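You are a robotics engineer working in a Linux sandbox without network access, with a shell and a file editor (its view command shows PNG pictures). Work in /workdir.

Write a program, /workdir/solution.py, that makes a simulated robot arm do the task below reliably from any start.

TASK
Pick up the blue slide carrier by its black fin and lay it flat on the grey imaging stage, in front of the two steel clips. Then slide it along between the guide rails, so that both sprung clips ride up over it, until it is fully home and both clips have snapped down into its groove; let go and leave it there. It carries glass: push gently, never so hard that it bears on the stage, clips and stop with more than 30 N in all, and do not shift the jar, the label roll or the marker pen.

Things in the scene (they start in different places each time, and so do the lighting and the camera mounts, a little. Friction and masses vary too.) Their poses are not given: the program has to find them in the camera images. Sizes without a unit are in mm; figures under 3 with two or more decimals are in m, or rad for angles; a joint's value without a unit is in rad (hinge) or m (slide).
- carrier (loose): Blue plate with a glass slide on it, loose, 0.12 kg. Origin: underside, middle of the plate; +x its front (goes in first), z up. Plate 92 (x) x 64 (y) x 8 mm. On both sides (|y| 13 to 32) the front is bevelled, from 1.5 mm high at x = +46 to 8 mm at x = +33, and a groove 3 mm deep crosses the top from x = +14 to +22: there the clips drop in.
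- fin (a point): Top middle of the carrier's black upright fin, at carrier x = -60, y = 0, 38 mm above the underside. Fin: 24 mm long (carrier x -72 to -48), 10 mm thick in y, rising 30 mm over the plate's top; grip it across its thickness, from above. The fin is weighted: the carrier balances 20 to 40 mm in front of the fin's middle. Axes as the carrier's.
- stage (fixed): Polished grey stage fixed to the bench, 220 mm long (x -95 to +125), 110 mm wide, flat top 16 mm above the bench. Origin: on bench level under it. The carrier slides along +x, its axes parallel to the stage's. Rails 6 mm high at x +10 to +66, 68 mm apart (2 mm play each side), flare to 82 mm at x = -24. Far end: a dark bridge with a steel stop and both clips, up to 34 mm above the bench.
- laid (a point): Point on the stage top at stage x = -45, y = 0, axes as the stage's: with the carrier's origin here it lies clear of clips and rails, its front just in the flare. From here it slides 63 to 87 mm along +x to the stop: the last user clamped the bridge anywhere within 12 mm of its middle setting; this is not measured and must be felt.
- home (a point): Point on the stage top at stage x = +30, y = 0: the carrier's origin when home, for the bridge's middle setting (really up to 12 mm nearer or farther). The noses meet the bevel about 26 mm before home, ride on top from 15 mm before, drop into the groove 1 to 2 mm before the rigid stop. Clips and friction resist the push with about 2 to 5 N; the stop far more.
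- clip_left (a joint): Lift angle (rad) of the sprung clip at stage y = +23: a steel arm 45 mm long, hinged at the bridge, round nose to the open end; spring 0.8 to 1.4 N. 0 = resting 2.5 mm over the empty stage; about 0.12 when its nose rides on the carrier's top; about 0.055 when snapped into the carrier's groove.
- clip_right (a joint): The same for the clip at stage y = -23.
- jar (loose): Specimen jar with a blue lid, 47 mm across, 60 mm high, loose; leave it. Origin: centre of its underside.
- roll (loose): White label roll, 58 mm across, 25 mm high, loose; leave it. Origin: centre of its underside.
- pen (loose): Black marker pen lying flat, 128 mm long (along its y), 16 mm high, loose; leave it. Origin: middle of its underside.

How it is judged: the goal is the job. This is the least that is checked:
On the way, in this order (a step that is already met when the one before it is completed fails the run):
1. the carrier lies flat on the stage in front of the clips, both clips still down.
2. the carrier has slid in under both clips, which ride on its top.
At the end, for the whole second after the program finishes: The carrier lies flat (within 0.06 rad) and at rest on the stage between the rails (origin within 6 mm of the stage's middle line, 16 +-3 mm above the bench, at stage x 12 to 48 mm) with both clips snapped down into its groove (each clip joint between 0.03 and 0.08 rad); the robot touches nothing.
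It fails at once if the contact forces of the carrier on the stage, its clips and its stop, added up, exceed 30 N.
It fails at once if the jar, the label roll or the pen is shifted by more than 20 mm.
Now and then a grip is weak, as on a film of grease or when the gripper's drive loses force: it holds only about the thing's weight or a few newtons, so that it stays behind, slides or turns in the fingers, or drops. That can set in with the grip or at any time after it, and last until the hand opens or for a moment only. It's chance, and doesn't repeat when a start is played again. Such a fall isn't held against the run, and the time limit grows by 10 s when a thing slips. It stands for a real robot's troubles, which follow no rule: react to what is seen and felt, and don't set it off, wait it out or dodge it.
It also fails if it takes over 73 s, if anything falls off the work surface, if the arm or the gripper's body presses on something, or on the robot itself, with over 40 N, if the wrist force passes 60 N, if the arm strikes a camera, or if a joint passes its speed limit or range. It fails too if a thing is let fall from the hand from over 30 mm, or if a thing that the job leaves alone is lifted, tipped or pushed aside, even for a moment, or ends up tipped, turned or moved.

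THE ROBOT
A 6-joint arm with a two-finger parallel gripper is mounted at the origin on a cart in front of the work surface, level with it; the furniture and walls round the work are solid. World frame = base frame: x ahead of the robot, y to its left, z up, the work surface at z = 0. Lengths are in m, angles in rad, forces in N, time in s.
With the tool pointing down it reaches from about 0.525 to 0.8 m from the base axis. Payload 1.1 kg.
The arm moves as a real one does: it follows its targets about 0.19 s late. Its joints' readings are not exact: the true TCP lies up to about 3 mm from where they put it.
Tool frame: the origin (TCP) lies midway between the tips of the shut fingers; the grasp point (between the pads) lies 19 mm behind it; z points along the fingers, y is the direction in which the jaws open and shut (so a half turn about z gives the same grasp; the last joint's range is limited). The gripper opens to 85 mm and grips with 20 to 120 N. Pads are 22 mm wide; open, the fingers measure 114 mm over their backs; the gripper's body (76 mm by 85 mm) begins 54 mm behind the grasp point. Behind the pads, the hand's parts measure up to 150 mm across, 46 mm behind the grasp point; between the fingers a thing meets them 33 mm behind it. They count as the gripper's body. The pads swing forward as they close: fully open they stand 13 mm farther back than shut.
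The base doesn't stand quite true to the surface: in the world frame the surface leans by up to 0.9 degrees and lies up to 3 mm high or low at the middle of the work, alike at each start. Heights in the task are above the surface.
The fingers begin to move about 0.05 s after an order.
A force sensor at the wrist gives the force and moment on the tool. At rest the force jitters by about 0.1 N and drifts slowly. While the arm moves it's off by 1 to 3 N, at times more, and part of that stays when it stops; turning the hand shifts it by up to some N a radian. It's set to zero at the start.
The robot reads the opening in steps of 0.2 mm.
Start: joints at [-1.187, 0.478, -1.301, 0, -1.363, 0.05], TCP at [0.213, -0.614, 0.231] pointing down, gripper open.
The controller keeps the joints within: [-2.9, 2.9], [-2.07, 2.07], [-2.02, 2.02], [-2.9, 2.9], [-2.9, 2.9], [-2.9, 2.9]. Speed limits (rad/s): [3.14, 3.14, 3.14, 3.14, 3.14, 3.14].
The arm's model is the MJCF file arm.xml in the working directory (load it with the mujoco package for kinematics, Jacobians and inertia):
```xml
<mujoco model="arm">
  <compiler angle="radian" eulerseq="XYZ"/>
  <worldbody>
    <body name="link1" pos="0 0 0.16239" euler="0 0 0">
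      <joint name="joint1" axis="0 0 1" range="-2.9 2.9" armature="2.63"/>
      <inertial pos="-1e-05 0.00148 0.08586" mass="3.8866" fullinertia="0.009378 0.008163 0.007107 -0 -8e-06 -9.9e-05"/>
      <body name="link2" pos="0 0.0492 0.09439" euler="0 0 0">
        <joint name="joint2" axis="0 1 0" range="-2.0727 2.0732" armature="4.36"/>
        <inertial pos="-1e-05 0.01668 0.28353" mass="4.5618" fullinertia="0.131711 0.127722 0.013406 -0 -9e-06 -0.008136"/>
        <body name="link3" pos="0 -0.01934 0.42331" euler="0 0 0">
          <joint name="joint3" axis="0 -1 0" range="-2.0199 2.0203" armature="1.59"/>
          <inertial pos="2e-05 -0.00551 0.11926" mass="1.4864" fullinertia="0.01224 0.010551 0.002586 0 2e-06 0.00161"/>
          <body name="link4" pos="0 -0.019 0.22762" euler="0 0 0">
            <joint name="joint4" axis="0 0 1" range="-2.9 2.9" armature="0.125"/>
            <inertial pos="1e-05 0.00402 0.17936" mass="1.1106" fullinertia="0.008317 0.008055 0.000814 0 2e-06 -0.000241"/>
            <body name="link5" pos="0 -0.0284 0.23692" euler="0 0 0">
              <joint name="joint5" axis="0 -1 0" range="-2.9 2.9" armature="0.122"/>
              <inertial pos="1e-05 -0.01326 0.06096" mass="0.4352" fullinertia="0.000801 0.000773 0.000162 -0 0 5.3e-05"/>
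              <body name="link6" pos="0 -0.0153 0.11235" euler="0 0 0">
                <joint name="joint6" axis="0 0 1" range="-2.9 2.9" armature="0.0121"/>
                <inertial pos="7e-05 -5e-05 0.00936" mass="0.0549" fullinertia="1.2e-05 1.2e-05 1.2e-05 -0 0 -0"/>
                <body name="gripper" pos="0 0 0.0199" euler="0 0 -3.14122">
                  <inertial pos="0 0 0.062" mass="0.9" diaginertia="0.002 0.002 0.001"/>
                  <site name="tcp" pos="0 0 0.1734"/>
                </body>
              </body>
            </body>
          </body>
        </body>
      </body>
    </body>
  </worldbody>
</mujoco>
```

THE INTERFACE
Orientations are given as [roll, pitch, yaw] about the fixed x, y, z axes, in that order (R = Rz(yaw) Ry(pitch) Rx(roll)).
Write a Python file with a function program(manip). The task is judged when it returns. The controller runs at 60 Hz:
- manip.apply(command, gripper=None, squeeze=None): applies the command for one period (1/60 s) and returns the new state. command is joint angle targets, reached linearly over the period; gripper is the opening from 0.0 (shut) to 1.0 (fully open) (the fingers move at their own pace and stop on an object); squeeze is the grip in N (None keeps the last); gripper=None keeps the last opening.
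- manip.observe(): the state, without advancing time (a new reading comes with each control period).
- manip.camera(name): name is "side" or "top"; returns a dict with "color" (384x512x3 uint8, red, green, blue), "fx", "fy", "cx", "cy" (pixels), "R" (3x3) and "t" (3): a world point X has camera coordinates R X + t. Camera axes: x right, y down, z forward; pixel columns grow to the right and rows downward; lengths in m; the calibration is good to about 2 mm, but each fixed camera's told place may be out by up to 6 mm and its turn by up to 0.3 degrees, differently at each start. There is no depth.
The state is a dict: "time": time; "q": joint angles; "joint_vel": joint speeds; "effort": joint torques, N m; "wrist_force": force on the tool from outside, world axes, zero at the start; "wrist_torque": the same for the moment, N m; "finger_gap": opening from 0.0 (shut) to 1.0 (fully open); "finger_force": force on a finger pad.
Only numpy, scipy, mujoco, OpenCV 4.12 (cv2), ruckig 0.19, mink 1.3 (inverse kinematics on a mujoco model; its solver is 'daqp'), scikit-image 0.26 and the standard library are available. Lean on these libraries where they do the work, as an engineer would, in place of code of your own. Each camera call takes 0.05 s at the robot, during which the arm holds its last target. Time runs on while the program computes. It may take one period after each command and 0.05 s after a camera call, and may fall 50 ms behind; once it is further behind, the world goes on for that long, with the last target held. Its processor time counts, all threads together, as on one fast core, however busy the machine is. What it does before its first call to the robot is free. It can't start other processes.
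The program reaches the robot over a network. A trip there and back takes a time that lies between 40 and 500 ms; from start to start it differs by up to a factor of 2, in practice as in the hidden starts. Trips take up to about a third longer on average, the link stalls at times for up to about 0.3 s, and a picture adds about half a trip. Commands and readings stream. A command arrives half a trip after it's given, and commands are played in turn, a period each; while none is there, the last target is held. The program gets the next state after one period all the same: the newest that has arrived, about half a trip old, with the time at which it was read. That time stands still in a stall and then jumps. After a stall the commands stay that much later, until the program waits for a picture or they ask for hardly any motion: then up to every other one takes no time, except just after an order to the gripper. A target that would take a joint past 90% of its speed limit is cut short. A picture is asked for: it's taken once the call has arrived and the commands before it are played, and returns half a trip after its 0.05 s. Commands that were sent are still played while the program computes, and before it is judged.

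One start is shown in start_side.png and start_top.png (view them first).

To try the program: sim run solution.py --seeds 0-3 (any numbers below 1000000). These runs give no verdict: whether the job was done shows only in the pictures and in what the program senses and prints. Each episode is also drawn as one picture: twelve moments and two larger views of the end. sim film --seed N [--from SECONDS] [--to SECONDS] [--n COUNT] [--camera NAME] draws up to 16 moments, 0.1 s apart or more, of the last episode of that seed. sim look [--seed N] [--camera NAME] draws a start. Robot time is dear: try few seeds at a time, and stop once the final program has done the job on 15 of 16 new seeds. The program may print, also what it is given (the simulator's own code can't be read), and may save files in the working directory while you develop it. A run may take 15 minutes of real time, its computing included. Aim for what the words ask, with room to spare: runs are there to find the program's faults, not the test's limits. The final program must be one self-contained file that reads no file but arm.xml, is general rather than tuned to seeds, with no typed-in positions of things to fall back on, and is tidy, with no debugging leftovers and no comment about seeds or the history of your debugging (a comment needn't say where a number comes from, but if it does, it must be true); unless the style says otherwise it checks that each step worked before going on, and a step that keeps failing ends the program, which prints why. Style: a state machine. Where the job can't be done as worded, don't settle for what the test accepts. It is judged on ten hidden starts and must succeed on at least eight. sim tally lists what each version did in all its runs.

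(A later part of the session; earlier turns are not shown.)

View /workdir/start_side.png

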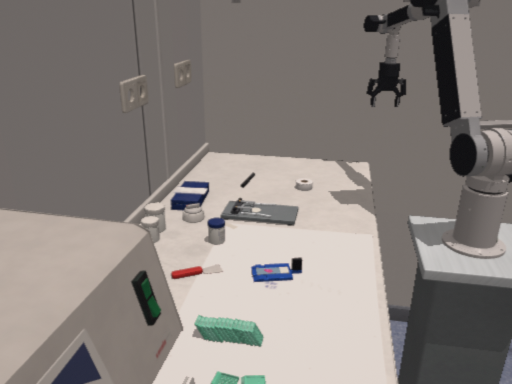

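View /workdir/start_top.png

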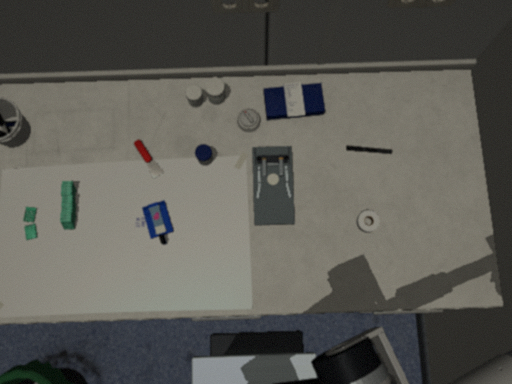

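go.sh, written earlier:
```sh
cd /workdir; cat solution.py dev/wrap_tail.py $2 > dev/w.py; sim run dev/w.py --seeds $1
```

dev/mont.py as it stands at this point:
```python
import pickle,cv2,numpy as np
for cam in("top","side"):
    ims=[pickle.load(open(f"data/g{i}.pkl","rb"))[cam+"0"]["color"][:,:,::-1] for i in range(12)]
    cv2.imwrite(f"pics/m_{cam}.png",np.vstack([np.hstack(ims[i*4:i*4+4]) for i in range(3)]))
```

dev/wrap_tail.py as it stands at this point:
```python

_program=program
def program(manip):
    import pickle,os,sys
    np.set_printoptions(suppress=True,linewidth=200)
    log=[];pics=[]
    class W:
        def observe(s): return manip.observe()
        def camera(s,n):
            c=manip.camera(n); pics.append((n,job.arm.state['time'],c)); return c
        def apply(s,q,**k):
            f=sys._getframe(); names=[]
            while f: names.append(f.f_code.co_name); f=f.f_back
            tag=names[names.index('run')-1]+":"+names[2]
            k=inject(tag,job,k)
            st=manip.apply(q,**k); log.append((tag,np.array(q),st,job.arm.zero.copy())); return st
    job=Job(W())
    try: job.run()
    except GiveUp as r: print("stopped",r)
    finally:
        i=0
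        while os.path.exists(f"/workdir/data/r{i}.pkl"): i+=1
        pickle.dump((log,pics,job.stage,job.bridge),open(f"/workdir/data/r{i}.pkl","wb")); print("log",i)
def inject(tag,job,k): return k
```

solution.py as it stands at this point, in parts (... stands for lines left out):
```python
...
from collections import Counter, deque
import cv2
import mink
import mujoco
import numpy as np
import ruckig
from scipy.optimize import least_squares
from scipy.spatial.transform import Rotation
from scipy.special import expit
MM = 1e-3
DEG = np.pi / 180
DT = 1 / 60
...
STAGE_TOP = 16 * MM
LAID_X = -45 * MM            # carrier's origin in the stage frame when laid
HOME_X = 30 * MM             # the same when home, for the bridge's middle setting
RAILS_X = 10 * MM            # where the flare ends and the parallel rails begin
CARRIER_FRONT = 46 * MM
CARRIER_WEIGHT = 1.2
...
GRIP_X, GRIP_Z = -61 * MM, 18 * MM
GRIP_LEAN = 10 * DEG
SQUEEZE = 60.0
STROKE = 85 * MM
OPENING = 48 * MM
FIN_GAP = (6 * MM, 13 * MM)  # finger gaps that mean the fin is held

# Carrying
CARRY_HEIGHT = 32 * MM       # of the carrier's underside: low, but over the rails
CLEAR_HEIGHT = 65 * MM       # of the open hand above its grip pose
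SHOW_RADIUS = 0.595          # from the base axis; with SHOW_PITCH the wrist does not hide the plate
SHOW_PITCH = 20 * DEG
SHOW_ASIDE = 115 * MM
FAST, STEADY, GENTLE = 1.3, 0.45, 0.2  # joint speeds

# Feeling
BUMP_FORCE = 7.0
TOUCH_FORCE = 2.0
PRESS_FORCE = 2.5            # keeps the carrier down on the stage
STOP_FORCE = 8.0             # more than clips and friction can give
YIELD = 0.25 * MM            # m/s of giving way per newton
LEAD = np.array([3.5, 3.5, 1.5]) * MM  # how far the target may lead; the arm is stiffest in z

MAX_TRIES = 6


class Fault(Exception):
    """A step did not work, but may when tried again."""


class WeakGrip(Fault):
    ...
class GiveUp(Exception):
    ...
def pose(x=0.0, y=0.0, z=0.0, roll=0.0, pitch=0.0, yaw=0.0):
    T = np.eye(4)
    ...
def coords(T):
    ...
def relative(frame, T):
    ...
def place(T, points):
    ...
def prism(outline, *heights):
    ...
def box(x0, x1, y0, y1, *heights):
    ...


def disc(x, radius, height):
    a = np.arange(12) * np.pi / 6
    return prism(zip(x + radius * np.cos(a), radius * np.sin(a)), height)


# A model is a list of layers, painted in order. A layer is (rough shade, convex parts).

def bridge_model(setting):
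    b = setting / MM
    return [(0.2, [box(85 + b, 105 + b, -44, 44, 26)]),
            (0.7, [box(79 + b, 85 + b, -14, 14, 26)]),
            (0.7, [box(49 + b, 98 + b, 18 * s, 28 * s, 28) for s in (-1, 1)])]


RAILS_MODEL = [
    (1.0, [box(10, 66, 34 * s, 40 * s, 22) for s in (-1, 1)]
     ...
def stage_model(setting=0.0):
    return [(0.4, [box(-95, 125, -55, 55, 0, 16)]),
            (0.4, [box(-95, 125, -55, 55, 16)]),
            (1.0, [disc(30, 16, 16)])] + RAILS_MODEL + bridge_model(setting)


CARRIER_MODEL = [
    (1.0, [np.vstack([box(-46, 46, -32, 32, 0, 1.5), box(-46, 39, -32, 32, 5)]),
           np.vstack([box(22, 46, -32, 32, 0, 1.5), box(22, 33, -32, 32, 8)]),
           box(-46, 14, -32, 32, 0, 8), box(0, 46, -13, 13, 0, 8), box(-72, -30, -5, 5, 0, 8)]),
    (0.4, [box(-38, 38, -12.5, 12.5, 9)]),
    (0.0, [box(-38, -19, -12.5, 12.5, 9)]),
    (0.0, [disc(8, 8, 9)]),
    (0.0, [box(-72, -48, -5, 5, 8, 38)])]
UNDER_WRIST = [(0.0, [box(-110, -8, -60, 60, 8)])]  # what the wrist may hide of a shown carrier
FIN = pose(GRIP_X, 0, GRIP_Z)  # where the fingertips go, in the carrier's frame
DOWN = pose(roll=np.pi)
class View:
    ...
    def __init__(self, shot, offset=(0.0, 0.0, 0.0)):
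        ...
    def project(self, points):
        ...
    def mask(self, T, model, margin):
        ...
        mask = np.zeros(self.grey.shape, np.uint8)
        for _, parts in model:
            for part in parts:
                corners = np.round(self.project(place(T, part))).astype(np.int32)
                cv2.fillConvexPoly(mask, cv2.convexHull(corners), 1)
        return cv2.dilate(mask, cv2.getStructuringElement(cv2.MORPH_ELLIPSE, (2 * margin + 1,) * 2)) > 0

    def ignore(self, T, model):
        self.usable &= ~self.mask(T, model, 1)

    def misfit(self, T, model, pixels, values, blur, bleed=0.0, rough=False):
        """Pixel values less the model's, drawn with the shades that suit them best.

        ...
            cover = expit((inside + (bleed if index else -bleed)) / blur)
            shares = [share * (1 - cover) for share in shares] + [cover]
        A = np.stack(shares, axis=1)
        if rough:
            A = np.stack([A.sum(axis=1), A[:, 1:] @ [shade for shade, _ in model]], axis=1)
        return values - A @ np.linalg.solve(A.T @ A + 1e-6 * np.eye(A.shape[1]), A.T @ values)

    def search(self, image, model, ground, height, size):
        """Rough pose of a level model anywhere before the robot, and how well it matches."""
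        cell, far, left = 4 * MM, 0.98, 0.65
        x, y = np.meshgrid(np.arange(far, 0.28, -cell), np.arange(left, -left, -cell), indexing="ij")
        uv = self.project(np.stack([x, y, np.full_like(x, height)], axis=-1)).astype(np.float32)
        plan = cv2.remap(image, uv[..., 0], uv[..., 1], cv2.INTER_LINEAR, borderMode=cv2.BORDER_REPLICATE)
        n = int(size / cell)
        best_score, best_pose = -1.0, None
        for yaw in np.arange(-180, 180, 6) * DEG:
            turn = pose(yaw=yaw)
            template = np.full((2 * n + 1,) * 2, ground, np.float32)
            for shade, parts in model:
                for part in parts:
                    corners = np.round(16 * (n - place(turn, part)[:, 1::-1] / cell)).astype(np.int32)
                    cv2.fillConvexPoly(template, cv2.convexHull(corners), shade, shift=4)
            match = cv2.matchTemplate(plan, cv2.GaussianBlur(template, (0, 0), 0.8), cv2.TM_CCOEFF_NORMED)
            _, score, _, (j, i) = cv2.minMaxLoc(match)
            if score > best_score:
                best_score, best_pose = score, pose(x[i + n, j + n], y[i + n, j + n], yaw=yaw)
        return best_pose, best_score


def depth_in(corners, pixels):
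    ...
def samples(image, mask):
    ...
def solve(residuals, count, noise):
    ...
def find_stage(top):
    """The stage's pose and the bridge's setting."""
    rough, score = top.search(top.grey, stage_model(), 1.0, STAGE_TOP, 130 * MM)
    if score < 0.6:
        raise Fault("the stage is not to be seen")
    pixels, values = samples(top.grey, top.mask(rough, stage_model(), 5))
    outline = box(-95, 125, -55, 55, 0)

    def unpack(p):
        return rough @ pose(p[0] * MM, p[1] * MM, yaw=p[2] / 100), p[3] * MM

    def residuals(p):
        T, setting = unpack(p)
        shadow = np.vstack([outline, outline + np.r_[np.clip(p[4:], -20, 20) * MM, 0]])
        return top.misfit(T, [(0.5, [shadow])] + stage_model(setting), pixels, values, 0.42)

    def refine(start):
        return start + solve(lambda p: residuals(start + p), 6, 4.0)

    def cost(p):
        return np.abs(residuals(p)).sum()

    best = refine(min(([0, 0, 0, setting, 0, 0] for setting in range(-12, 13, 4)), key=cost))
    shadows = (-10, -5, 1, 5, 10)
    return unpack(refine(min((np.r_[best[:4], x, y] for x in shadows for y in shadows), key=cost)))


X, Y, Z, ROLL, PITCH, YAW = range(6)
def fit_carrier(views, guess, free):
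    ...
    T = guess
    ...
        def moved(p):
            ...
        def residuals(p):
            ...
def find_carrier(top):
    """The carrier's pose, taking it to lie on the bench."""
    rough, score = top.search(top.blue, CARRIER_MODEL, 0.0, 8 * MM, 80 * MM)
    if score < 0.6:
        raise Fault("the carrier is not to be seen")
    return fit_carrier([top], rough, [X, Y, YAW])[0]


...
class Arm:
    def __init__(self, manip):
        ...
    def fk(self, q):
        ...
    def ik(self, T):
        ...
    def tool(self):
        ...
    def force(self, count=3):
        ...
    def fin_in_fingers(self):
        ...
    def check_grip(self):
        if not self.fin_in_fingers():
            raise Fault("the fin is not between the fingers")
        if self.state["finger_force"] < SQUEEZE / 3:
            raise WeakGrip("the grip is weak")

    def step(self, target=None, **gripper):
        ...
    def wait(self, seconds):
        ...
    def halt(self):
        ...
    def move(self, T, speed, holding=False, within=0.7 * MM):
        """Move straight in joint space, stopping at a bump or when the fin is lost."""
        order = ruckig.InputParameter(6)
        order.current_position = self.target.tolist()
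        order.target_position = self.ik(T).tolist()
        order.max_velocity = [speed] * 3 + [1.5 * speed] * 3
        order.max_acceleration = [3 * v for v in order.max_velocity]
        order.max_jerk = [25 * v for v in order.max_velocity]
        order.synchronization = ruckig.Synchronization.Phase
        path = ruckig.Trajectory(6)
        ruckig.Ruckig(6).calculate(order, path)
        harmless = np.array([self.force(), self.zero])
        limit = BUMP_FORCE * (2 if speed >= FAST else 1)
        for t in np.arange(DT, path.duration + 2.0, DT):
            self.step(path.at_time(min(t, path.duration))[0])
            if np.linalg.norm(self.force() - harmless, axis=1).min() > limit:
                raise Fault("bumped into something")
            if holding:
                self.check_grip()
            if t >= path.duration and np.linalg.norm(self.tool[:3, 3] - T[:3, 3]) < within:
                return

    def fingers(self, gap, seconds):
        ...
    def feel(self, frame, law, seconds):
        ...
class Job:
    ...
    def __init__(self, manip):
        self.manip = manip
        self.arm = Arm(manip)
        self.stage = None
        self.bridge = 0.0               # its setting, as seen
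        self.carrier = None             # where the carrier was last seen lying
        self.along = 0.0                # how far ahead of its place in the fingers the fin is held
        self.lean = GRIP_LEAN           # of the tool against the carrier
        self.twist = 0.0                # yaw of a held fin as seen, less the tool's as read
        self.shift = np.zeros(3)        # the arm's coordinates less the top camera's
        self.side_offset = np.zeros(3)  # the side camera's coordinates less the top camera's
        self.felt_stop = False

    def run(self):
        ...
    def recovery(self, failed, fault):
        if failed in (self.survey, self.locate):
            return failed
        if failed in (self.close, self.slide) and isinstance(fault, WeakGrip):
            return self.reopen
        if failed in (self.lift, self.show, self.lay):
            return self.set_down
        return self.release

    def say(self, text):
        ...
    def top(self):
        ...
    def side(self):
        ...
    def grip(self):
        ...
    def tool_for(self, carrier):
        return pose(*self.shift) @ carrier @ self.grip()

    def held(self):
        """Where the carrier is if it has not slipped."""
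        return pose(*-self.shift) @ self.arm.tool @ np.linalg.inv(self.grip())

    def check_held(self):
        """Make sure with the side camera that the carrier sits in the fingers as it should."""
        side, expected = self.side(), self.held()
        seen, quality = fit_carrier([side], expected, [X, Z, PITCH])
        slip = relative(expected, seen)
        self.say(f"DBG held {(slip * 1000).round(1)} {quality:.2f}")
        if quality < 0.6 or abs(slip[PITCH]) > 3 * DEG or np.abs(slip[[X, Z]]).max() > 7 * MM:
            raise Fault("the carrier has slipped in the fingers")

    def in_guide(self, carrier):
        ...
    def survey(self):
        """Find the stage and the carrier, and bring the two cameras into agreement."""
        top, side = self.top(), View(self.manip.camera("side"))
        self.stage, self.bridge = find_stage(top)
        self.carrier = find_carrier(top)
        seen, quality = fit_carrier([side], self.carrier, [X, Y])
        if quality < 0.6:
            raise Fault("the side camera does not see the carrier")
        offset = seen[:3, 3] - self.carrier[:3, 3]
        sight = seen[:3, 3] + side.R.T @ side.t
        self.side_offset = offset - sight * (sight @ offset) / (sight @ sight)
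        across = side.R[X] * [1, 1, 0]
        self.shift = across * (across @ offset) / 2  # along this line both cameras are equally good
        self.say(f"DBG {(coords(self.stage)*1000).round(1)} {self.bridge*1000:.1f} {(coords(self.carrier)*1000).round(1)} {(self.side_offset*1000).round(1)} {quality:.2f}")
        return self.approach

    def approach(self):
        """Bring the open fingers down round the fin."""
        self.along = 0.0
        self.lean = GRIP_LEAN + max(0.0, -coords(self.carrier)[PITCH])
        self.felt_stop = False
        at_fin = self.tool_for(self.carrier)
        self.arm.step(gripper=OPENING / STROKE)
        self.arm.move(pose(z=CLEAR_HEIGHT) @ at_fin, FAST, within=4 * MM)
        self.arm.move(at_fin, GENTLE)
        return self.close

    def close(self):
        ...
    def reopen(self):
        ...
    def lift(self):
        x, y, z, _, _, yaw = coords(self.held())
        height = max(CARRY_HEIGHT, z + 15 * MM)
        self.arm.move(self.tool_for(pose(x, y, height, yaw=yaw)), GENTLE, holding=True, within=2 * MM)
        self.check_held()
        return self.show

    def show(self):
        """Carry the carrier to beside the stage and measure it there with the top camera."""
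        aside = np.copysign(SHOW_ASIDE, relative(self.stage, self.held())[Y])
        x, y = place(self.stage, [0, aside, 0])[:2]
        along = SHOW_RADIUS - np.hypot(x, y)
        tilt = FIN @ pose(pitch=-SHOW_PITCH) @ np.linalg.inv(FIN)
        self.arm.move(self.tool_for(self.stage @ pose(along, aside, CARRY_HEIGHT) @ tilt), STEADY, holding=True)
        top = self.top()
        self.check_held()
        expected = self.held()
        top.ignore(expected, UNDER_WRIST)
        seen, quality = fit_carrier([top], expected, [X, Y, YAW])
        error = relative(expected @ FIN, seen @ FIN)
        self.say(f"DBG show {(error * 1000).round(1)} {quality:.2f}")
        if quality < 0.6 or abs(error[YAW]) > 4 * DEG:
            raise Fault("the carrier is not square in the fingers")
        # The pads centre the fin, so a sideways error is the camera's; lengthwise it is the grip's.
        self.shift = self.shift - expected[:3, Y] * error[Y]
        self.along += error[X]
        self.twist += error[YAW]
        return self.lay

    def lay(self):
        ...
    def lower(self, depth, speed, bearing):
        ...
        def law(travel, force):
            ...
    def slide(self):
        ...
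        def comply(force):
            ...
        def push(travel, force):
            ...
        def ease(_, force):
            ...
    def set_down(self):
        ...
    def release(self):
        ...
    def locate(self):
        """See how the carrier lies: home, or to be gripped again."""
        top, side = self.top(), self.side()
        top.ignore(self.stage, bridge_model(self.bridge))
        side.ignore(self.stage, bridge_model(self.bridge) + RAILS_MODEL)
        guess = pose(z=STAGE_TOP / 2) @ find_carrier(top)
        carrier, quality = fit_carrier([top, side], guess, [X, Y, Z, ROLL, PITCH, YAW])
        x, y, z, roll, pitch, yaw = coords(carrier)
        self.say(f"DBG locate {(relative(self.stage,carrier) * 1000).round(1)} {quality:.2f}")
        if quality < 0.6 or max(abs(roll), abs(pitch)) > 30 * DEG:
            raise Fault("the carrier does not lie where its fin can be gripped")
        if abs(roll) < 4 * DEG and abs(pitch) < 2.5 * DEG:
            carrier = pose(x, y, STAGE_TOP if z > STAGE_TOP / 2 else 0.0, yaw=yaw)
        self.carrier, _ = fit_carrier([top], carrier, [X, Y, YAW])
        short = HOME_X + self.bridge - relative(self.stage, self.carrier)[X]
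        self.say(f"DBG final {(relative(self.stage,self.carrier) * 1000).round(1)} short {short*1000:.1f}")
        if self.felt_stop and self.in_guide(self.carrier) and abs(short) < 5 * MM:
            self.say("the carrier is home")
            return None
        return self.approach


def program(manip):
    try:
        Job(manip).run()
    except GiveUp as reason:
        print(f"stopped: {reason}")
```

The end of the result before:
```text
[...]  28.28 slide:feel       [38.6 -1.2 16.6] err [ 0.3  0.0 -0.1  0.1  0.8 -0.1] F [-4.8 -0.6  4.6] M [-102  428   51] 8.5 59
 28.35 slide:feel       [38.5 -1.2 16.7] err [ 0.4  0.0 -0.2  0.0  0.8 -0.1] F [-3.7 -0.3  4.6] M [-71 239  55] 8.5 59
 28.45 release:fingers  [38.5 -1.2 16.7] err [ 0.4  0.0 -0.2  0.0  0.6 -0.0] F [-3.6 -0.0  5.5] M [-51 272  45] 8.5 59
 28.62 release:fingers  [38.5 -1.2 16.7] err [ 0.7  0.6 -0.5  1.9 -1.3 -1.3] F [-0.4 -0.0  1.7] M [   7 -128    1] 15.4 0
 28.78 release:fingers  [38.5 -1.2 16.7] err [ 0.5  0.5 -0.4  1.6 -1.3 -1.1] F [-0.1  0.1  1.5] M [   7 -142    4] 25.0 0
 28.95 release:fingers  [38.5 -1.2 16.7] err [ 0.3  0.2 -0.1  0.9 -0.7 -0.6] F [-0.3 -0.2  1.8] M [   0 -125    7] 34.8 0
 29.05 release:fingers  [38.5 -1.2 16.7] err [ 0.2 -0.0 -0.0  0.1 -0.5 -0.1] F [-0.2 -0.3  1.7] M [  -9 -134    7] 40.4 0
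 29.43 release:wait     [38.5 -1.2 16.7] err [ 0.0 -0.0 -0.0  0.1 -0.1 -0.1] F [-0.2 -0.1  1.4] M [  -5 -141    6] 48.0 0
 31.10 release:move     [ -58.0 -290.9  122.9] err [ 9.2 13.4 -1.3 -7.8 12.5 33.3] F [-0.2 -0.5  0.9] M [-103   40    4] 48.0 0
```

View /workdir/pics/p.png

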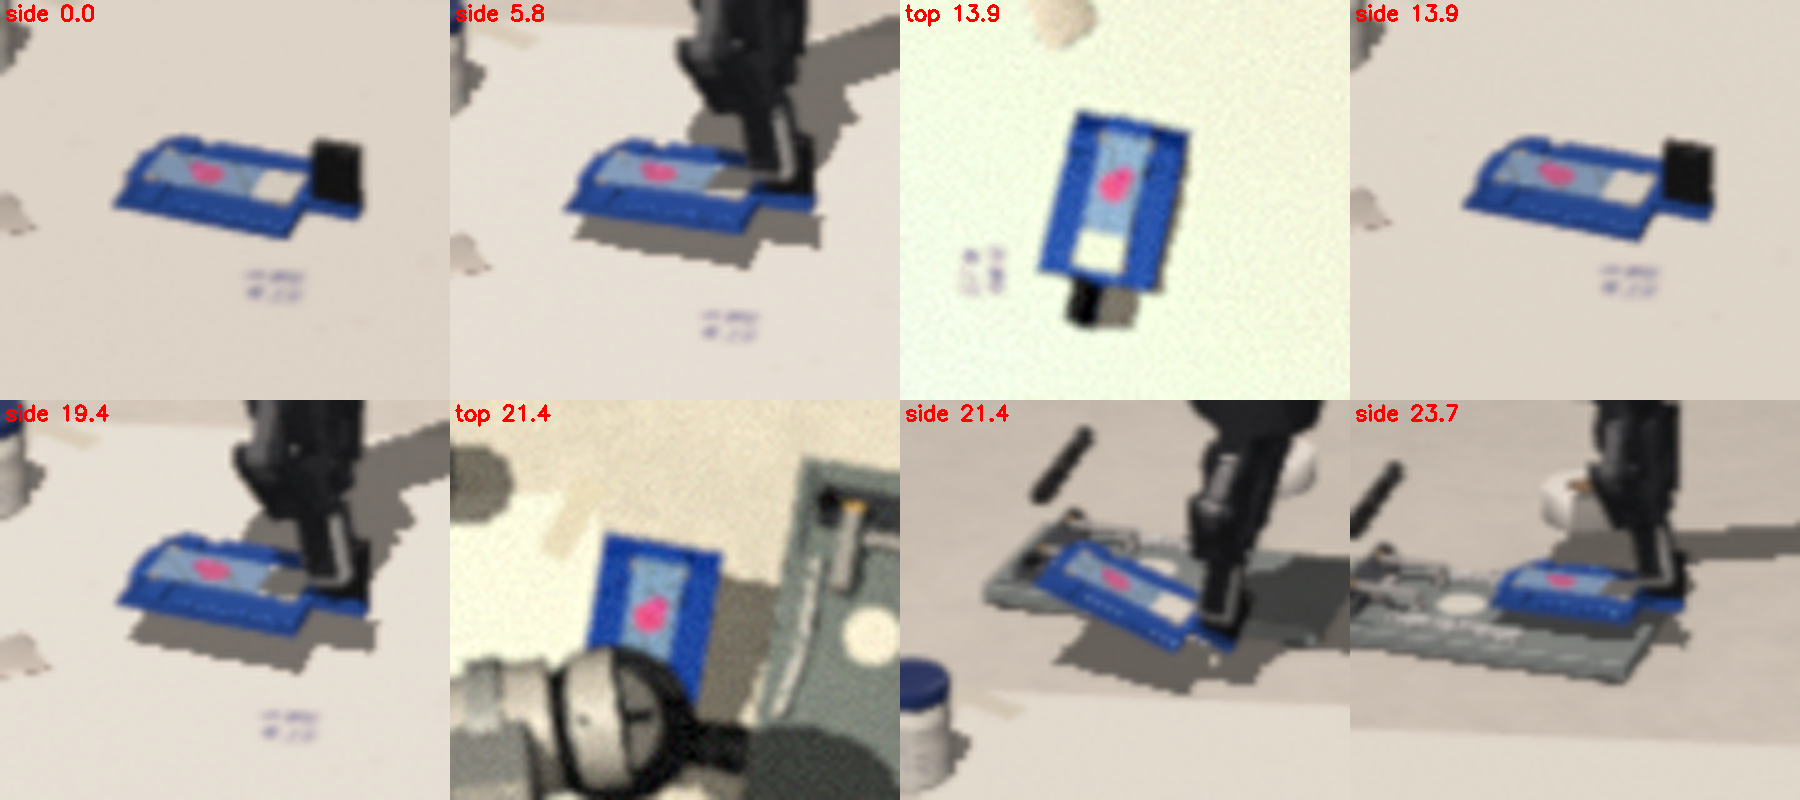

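```bash
cd /workdir; python3 - <<'E'
s=open('solution.py').read()
def rep(a,b):
    global s
    assert a in s,a
    s=s.replace(a,b)
rep("< SQUEEZE / 3:","< 0.6 * SQUEEZE:")
rep("[3.5, 3.5, 1.5]","[4.5, 3.5, 1.5]")
rep("MAX_TRIES = 6","MAX_TRIES = 5")
rep('''SHOW_RADIUS = 0.595          # from the base axis; with SHOW_PITCH the wrist does not hide the plate
SHOW_PITCH = 20 * DEG
SHOW_ASIDE = 115 * MM
''','''SHOW_RADIUS = 0.54           # of the fin from the base axis, when the carrier is shown to the camera
SHOW_LEAN = 10 * DEG         # of the wrist towards the base, so that it does not hide the plate
SHOW_ASIDE = 115 * MM        # from the stage's middle line
''')
rep('''    def check_held(self):
        """Make sure with the side camera that the carrier sits in the fingers as it should."""
        side, expected = self.side(), self.held()
        seen, quality = fit_carrier([side], expected, [X, Z, PITCH])
''','''    def check_held(self, expected, tolerance=8 * MM):
        """Make sure with the side camera that the carrier sits in the fingers as expected."""
        seen, quality = fit_carrier([self.side()], expected, [X, Z, PITCH])
''')
rep(".max() > 7 * MM:",".max() > tolerance:")
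rep('''        self.check_held()
        return self.show''','''        self.check_held(self.held(), 15 * MM)  # loosely: the camera's offset is not measured yet
        return self.show''')
a=s.index("        x, y = place(self.stage, [0, aside"); b=s.index("        # The pads centre")
s=s[:a]+'''        beside = self.stage @ pose(0, aside, CARRY_HEIGHT)
        radius = np.linalg.norm(self.tool_for(beside)[:2, 3])
        nose_up = FIN @ pose(pitch=-self.lean - SHOW_LEAN) @ np.linalg.inv(FIN)
        self.arm.move(self.tool_for(beside @ pose(SHOW_RADIUS - radius) @ nose_up), STEADY, holding=True)
        top, expected = self.top(), self.held()
        top.ignore(expected, UNDER_WRIST)
        seen, quality = fit_carrier([top], expected, [X, Y, YAW])
        error = relative(expected @ FIN, seen @ FIN)
        self.say(f"DBG show {(error * 1000).round(1)} {quality:.2f}")
        if quality < 0.7 or abs(error[YAW]) > 4 * DEG:
            raise Fault("the carrier is not square in the fingers")
        self.check_held(seen)
'''+s[b:]
rep("self.check_held()","self.check_held(self.held())")
rep('''            if t >= path.duration and np.linalg.norm(self.tool[:3, 3] - T[:3, 3]) < within:
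                return
''','''            miss = np.linalg.norm(self.tool[:3, 3] - T[:3, 3])
            if t >= path.duration and miss < within:
                return
        if miss > within + 3 * MM:
            raise Fault("the arm did not arrive")
''')
a=s.index("        short = HOME_X + self.bridge - relative(self.stage, self.carrier)"); b=s.index("def program")
s=s[:a]+'''        return self.verify if self.felt_stop else self.approach

    def verify(self):
        """The stop was felt: the carrier must also be seen to lie against it."""
        short = HOME_X + self.bridge - relative(self.stage, self.carrier)[X]
        self.say(f"DBG final {(relative(self.stage,self.carrier) * 1000).round(1)} short {short*1000:.1f}")
        if not self.in_guide(self.carrier) or short > 3 * MM:
            raise Fault("the carrier is not seen at the stop")
        self.say("the carrier is home")
        return None


'''+s[b:]
rep('''            return failed
''','''            return failed
        if failed == self.verify:
            return self.approach
''')
rep('"""See how the carrier lies: home, or to be gripped again."""','"""See how the carrier lies: flat on the bench or the stage, or tilted on an edge."""')
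open('solution.py','w').write(s)
E
mk(){ cat > dev/inj$1.py <<E
_n=[0,0]
def inject(tag,job,k):
    if tag.startswith("$2") and _n[0]<$3+$4:
        _n[0]+=1
        if _n[0]>$3: _n[1]=1; return dict(gripper=$5)
    if _n[1]==1: _n[1]=2; return dict(gripper=0.0)
    if _n[1]==0 or _n[1]==2: return k
E
sed -i "s/if tag.startswith(\"$2\") and/if (tag.startswith(\"$2\") or _n[1]==1) and/" dev/inj$1.py; }
mk A lay:move 45 25 0.25; mk B lay:move 65 25 0.25; mk C slide:feel 200 100 0.125;  mk D show:move 60 25 0.25
for x in "A 20" "B 21" "C 22" "D 23"; do set -- $x; bash dev/go.sh $2 dev/inj$1.py | grep -v "DBG held"; done
```

```text
seed 20: ran (7.34 s, 0.42 s of it while the program computed)
  peaks (forces smoothed over 0.04 s; joint_speed as a share of its limit): {'wrist_N': 7.92, 'joint_speed': 0.41}
  printed:
      0.0 s  DBG [ 594.9 -109.7    0.     0.     0.  3116.5] 22.9 [492.2 205.3   0.    0.    0.  196.5] [ 8.4  1.3 -0.7] 0.96
    stopped the arm cannot reach [0.786 0.001 0.05 ]
    log 6
seed 20 drawn, picture: /workdir/pics/film_20_20.png
1 run
seed 21: ran (55.84 s, 1.37 s of it while the program computed)
  peaks (forces smoothed over 0.04 s; joint_speed as a share of its limit): {'wrist_N': 9.49, 'joint_speed': 0.41}
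  printed:
      0.0 s  DBG [ 591.2  -97.4    0.     0.     0.  -208.5] 3.3 [564.1 253.4   0.    0.    0.  459.1] [-12.7  -1.2  -1.4] 0.94
      7.6 s  DBG show [-4.7  6.7  0.  -0.   0.   2.9] 0.96
      9.4 s  lay: the grip is weak
     12.2 s  DBG locate [-28.2  39.6  19.6   5.8 -90.8 -37.6] 0.95
     18.6 s  show: the grip is weak
     25.4 s  DBG locate [ -12.    87.     8.8 -286.1   -8.6  298. ] 0.93
     32.8 s  DBG show [ 0.8  0.3 -0.   0.   0.  -1.8] 0.96
     40.2 s  DBG touch [-44.6  -0.1  14.8  -0.5  -0.9   0.5]
     50.5 s  DBG stop left -0.1 [-8.  -0.8  6. ]
     53.8 s  DBG locate [33.7 -0.8 13.9 26.8 -5.1  4.6] 0.93
     53.8 s  DBG final [33.2 -1.  16.   0.   0.   1.3] short 0.1
     53.8 s  the carrier is home
    log 7
seed 21 drawn, picture: /workdir/pics/film_21_21.png
1 run
seed 22: ran (34.28 s, 0.71 s of it while the program computed)
  peaks (forces smoothed over 0.04 s; joint_speed as a share of its limit): {'wrist_N': 9.52, 'joint_speed': 0.41}
  printed:
      0.0 s  DBG [ 567.8 -150.4    0.     0.     0.    70.6] -1.5 [ 558.5  292.3    0.     0.     0.  -451.7] [-1.3  0.4 -1. ] 0.91
      8.7 s  DBG show [ 0.1 -2.  -0.   0.   0.   8.4] 0.96
     16.1 s  DBG touch [-44.9  -0.7  15.7  -2.1   0.2   1.8]
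     20.0 s  slide: the grip is weak
     28.8 s  DBG stop left -0.4 [-8.   0.5  5.1]
     32.3 s  DBG locate [29.  -0.8 14.  -3.  -6.1  5.4] 0.95
     32.3 s  DBG final [28.4 -0.6 16.   0.   0.   4.3] short 0.1
     32.3 s  the carrier is home
    log 8
seed 22 drawn, picture: /workdir/pics/film_22_22.png
1 run
seed 23: ran (54.03 s, 1.32 s of it while the program computed)
  peaks (forces smoothed over 0.04 s; joint_speed as a share of its limit): {'wrist_N': 9.29, 'joint_speed': 0.41}
  printed:
      0.0 s  DBG [ 582.1 -103.     0.     0.     0.  -201.8] 3.4 [551.3 217.9   0.    0.    0.  212.4] [-0.5  2.1 -3.5] 0.96
      7.3 s  show: the grip is weak
     10.5 s  DBG locate [  1.7 112.9  -0.3   7.1   4.2  -1.3] 0.95
     16.2 s  show: the grip is weak
     22.3 s  DBG locate [  1.  110.6  -0.4   4.6   5.3   1.8] 0.95
     28.6 s  DBG show [ 0.6 -0.9 -0.   0.   0.  -0.1] 0.96
     35.8 s  DBG touch [-45.   -0.   15.5  -0.1   0.    0.2]
     48.7 s  DBG stop left -1.7 [-8.  -0.9  5.4]
     52.1 s  DBG locate [33.9 -0.5 15.9 11.1  3.6  4.1] 0.94
     52.1 s  DBG final [33.7 -0.6 16.   0.   0.   6.4] short -0.3
     52.1 s  the carrier is home
    log 9
seed 23 drawn, picture: /workdir/pics/film_23_23.png
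1 run
```

```bash
cd /workdir; cat > dev/t6.py <<'E'
import sys,pickle; sys.path.insert(0,'.')
from solution import *
log,pics,S,b=pickle.load(open(f"data/r6.pkl","rb"))
c=pics[0][2]; cv2.imwrite("pics/p.png",np.hstack([cv2.resize(c['color'][...,::-1],None,fx=2,fy=2),cv2.resize(c['color'][120:248,250:360,::-1],None,fx=6,fy=6,interpolation=cv2.INTER_CUBIC)]))
v=View(c); print(v.search(v.grey,stage_model(),1.,.016,.13))
E
python3 dev/t6.py
```

View /workdir/pics/p.png

View /workdir/pics/film_21_21.png

```text
(array([[-1.0000000e+00,  1.2246468e-16,  0.0000000e+00,  5.9600000e-01],
       [-1.2246468e-16, -1.0000000e+00, -0.0000000e+00, -1.1800000e-01],
       [-0.0000000e+00,  0.0000000e+00,  1.0000000e+00,  0.0000000e+00],
       [ 0.0000000e+00,  0.0000000e+00,  0.0000000e+00,  1.0000000e+00]]), 0.8077723383903503)
```

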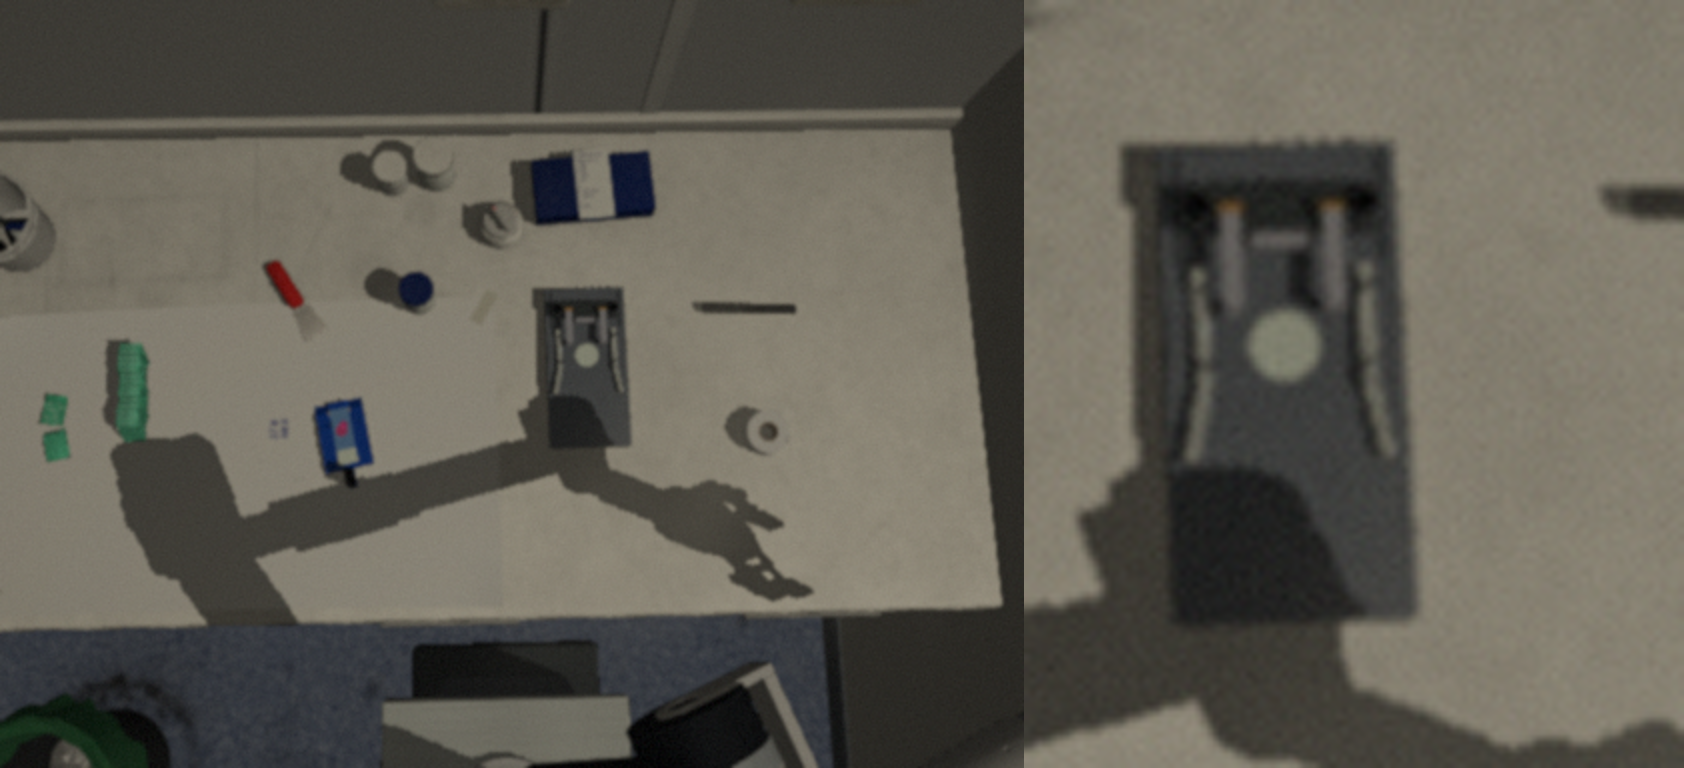

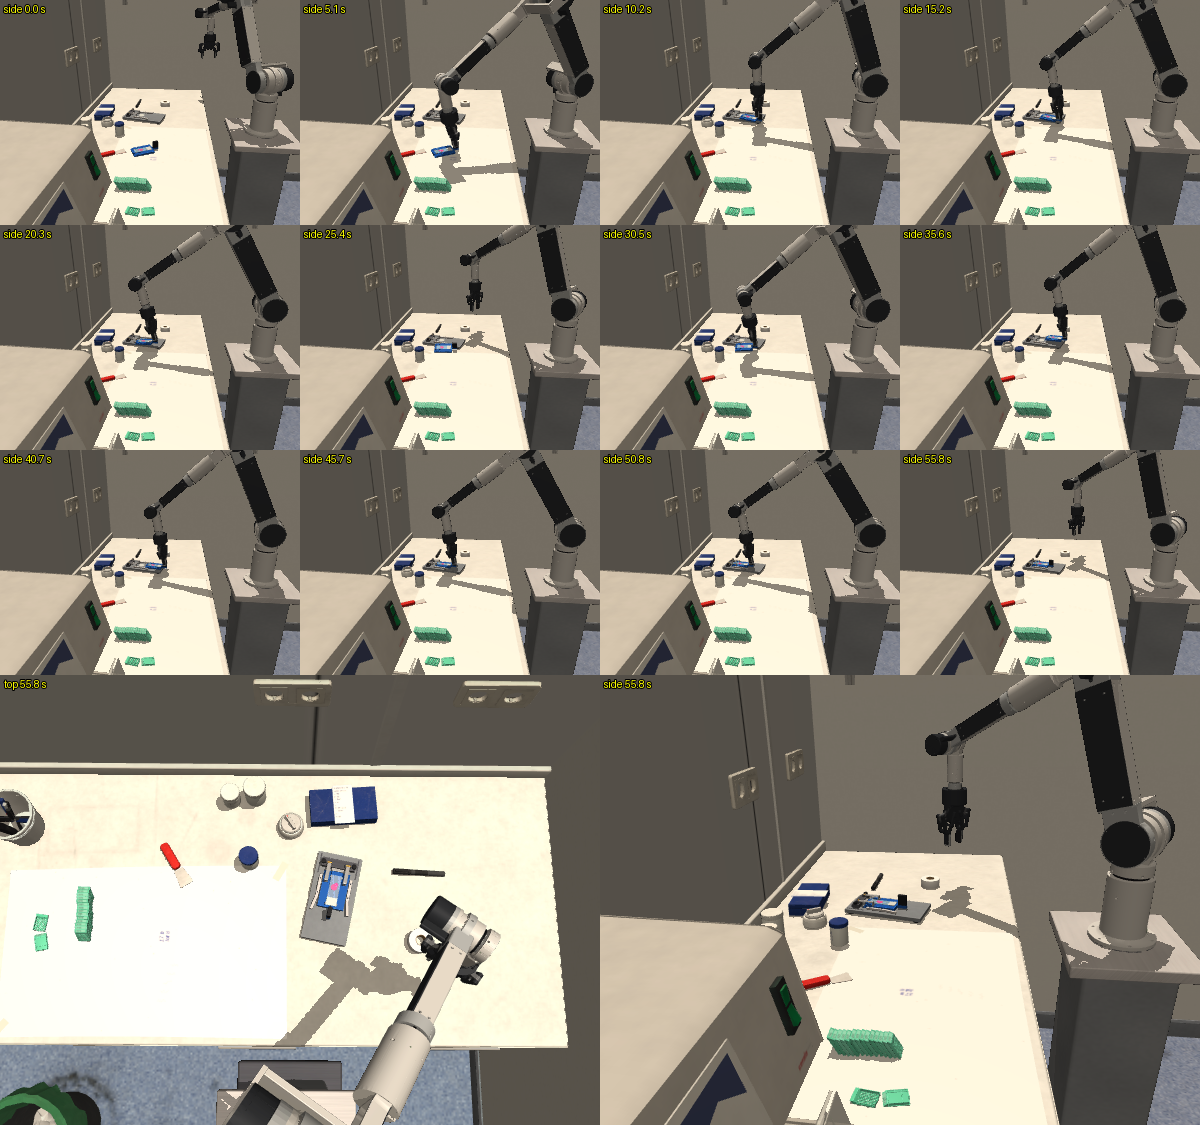

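```bash
cd /workdir; python3 - <<'E'
s=open('solution.py').read()
def rep(a,b):
    global s
    assert a in s,a
    s=s.replace(a,b)
rep("def search(self, image, model, ground, height, size):","def search(self, image, model, height, size):")
rep("np.full((2 * n + 1,) * 2, ground, np.float32)","np.zeros((2 * n + 1,) * 2, np.float32)")
rep("CARRIER_MODEL, 0.0, 8 * MM","CARRIER_MODEL, 8 * MM")
rep('''    rough, score = top.search(top.grey, stage_model(), 1.0, STAGE_TOP, 130 * MM)
    if score < 0.6:''','''    details = cv2.morphologyEx(np.log(top.grey + 10), cv2.MORPH_TOPHAT, np.ones((15, 15)))
    rough, score = top.search(details, stage_model(), STAGE_TOP, 130 * MM)
    if score < 0.5:''')
rep("(0.2, [box(85","(0.0, [box(85")
rep("(0.7, [box(79","(0.6, [box(79"); rep("(0.7, [box(49","(0.6, [box(49")
rep("(0.4, [box(-95","(0.0, [box(-95")
rep("A layer is (rough shade, convex parts).","A layer is (shade, convex parts); the shade says\n# roughly how much it stands out: by brightness on the stage, by blueness on the carrier.")
rep("[(0.5, [shadow])]","[(0.0, [shadow])]")
rep('''    def ignore(self''','''    def remove_shadows(self, other):
        """Take the brighter of this picture and another from the same camera, pixel by pixel."""
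        lit = self.grey > np.median(self.grey)
        exposure = np.median(self.grey[lit] / (other.grey[lit] + 0.1))
        self.grey = np.maximum(self.grey, exposure * other.grey)

    def ignore(self''')
rep('''        """Find the stage and the carrier, and bring the two cameras into agreement."""
        top, side = self.top(), View(self.manip.camera("side"))
        self.stage, self.bridge = find_stage(top)
        self.carrier = find_carrier(top)
''','''        """Find the carrier, and bring the two cameras into agreement on it."""
        self.first_view, side = self.top(), View(self.manip.camera("side"))
        self.carrier = find_carrier(self.first_view)
''')
a=s.index('        self.say(f"DBG {(coords(self.stage)'); b=s.index("    def approach")
s=s[:a]+'''        return self.measure_stage

    def measure_stage(self):
        """Find the stage, from two pictures in which the arm's shadow falls differently."""
        self.hover()
        top = self.top()
        top.remove_shadows(self.first_view)
        self.stage, self.bridge = find_stage(top)
        self.say(f"DBG {(coords(self.stage)*1000).round(1)} {self.bridge*1000:.1f} {(coords(self.carrier)*1000).round(1)} {(self.side_offset*1000).round(1)}")
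        return self.approach

'''+s[b:]
rep('''        at_fin = self.tool_for(self.carrier)
        self.arm.step(gripper=OPENING / STROKE)
        self.arm.move(pose(z=CLEAR_HEIGHT) @ at_fin, FAST, within=4 * MM)
        self.arm.move(at_fin, GENTLE)
''','''        self.hover()
        self.arm.move(self.tool_for(self.carrier), GENTLE)
''')
rep('''    def check_held''','''    def hover(self):
        """Bring the open hand over the fin."""
        self.arm.step(gripper=OPENING / STROKE)
        self.arm.move(pose(z=CLEAR_HEIGHT) @ self.tool_for(self.carrier), FAST, within=4 * MM)

    def check_held''')
rep("(self.survey, self.locate):","(self.survey, self.measure_stage, self.locate):")
rep("        self.stage = None\n","        self.first_view = None\n        self.stage = None\n")
open('solution.py','w').write(s)
E
cat > dev/t6.py <<'E'
import sys,pickle,time; sys.path.insert(0,'.')
from solution import *
np.set_printoptions(suppress=True,linewidth=200,precision=1)
cs=[pickle.load(open(f"data/g{i}.pkl","rb"))["top0"] for i in range(12)]+[pickle.load(open(f"data/r{i}.pkl","rb"))[1][0][2] for i in (6,7,8,9)]
for c in cs:
    v=View(c); d=cv2.morphologyEx(np.log(v.grey + 10), cv2.MORPH_TOPHAT, np.ones((15, 15)))
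    T,sc=v.search(d,stage_model(),.016,.13); S,b=find_stage(v)
    d2=d.copy(); d2[v.mask(S,stage_model(),0)]=0
    print(round(sc,2),round(v.search(d2,stage_model(),.016,.13)[1],2),relative(S,T)[[0,1,5]]*1e3,coords(S)[[0,1,5]]*1e3,round(b*1e3,1))
E
OMP_NUM_THREADS=1 python3 dev/t6.py
```

```text
0.82 0.58 [ 5.3 -0.2 36. ] [ 582.9 -140.6 -245.4] 7.3
0.84 0.58 [ 2.1 -0.7 -8.9] [569.7 -57.7 218.3] -5.2
0.74 0.59 [ 6.1  3.  -9.9] [ 569.4 -139.8 -199.5] 2.6
0.79 0.58 [  1.8   2.6 -41.1] [ 558.3 -148.6   41.1] -10.1
0.81 0.56 [-0.1 -1.1  9. ] [ 584.2  -80.9 -113.8] -11.3
0.76 0.55 [ 3.8 -1.2  6.9] [ 584.6 -112.  -216.3] 2.0
0.67 0.55 [ 10.8   0.7 -43.2] [ 577.1 -134.1  -61.5] 11.3
0.79 0.56 [ 2.5  0.7 31.2] [ 581.4  -70.3 -135.9] -4.8
0.78 0.57 [  5.5   0.7 -34.4] [566.7 -63.5 139.1] 8.3
0.7 0.57 [  8.6   1.5 -28.1] [ 595.6 -136.6  132.8] 4.8
0.89 0.59 [  4.4  -1.  -30.9] [ 591.9 -144.3 -178.5] 0.2
0.75 0.58 [ 2.3 -1.5 23.5] [ 550.1 -116.  -232.9] -8.4
0.71 0.59 [12.  -1.8  1.9] [ 556.  -124.2   -1.9] 5.1
0.78 0.59 [ 4.9  0.4 -1. ] [ 591.2  -97.4 -208.5] 3.3
0.71 0.57 [-0.  -3.6 34.1] [ 567.8 -150.4   70.6] -1.5
0.84 0.6 [ 1.4  1.3 -7.8] [ 582.3 -103.  -201.7] 3.2
```

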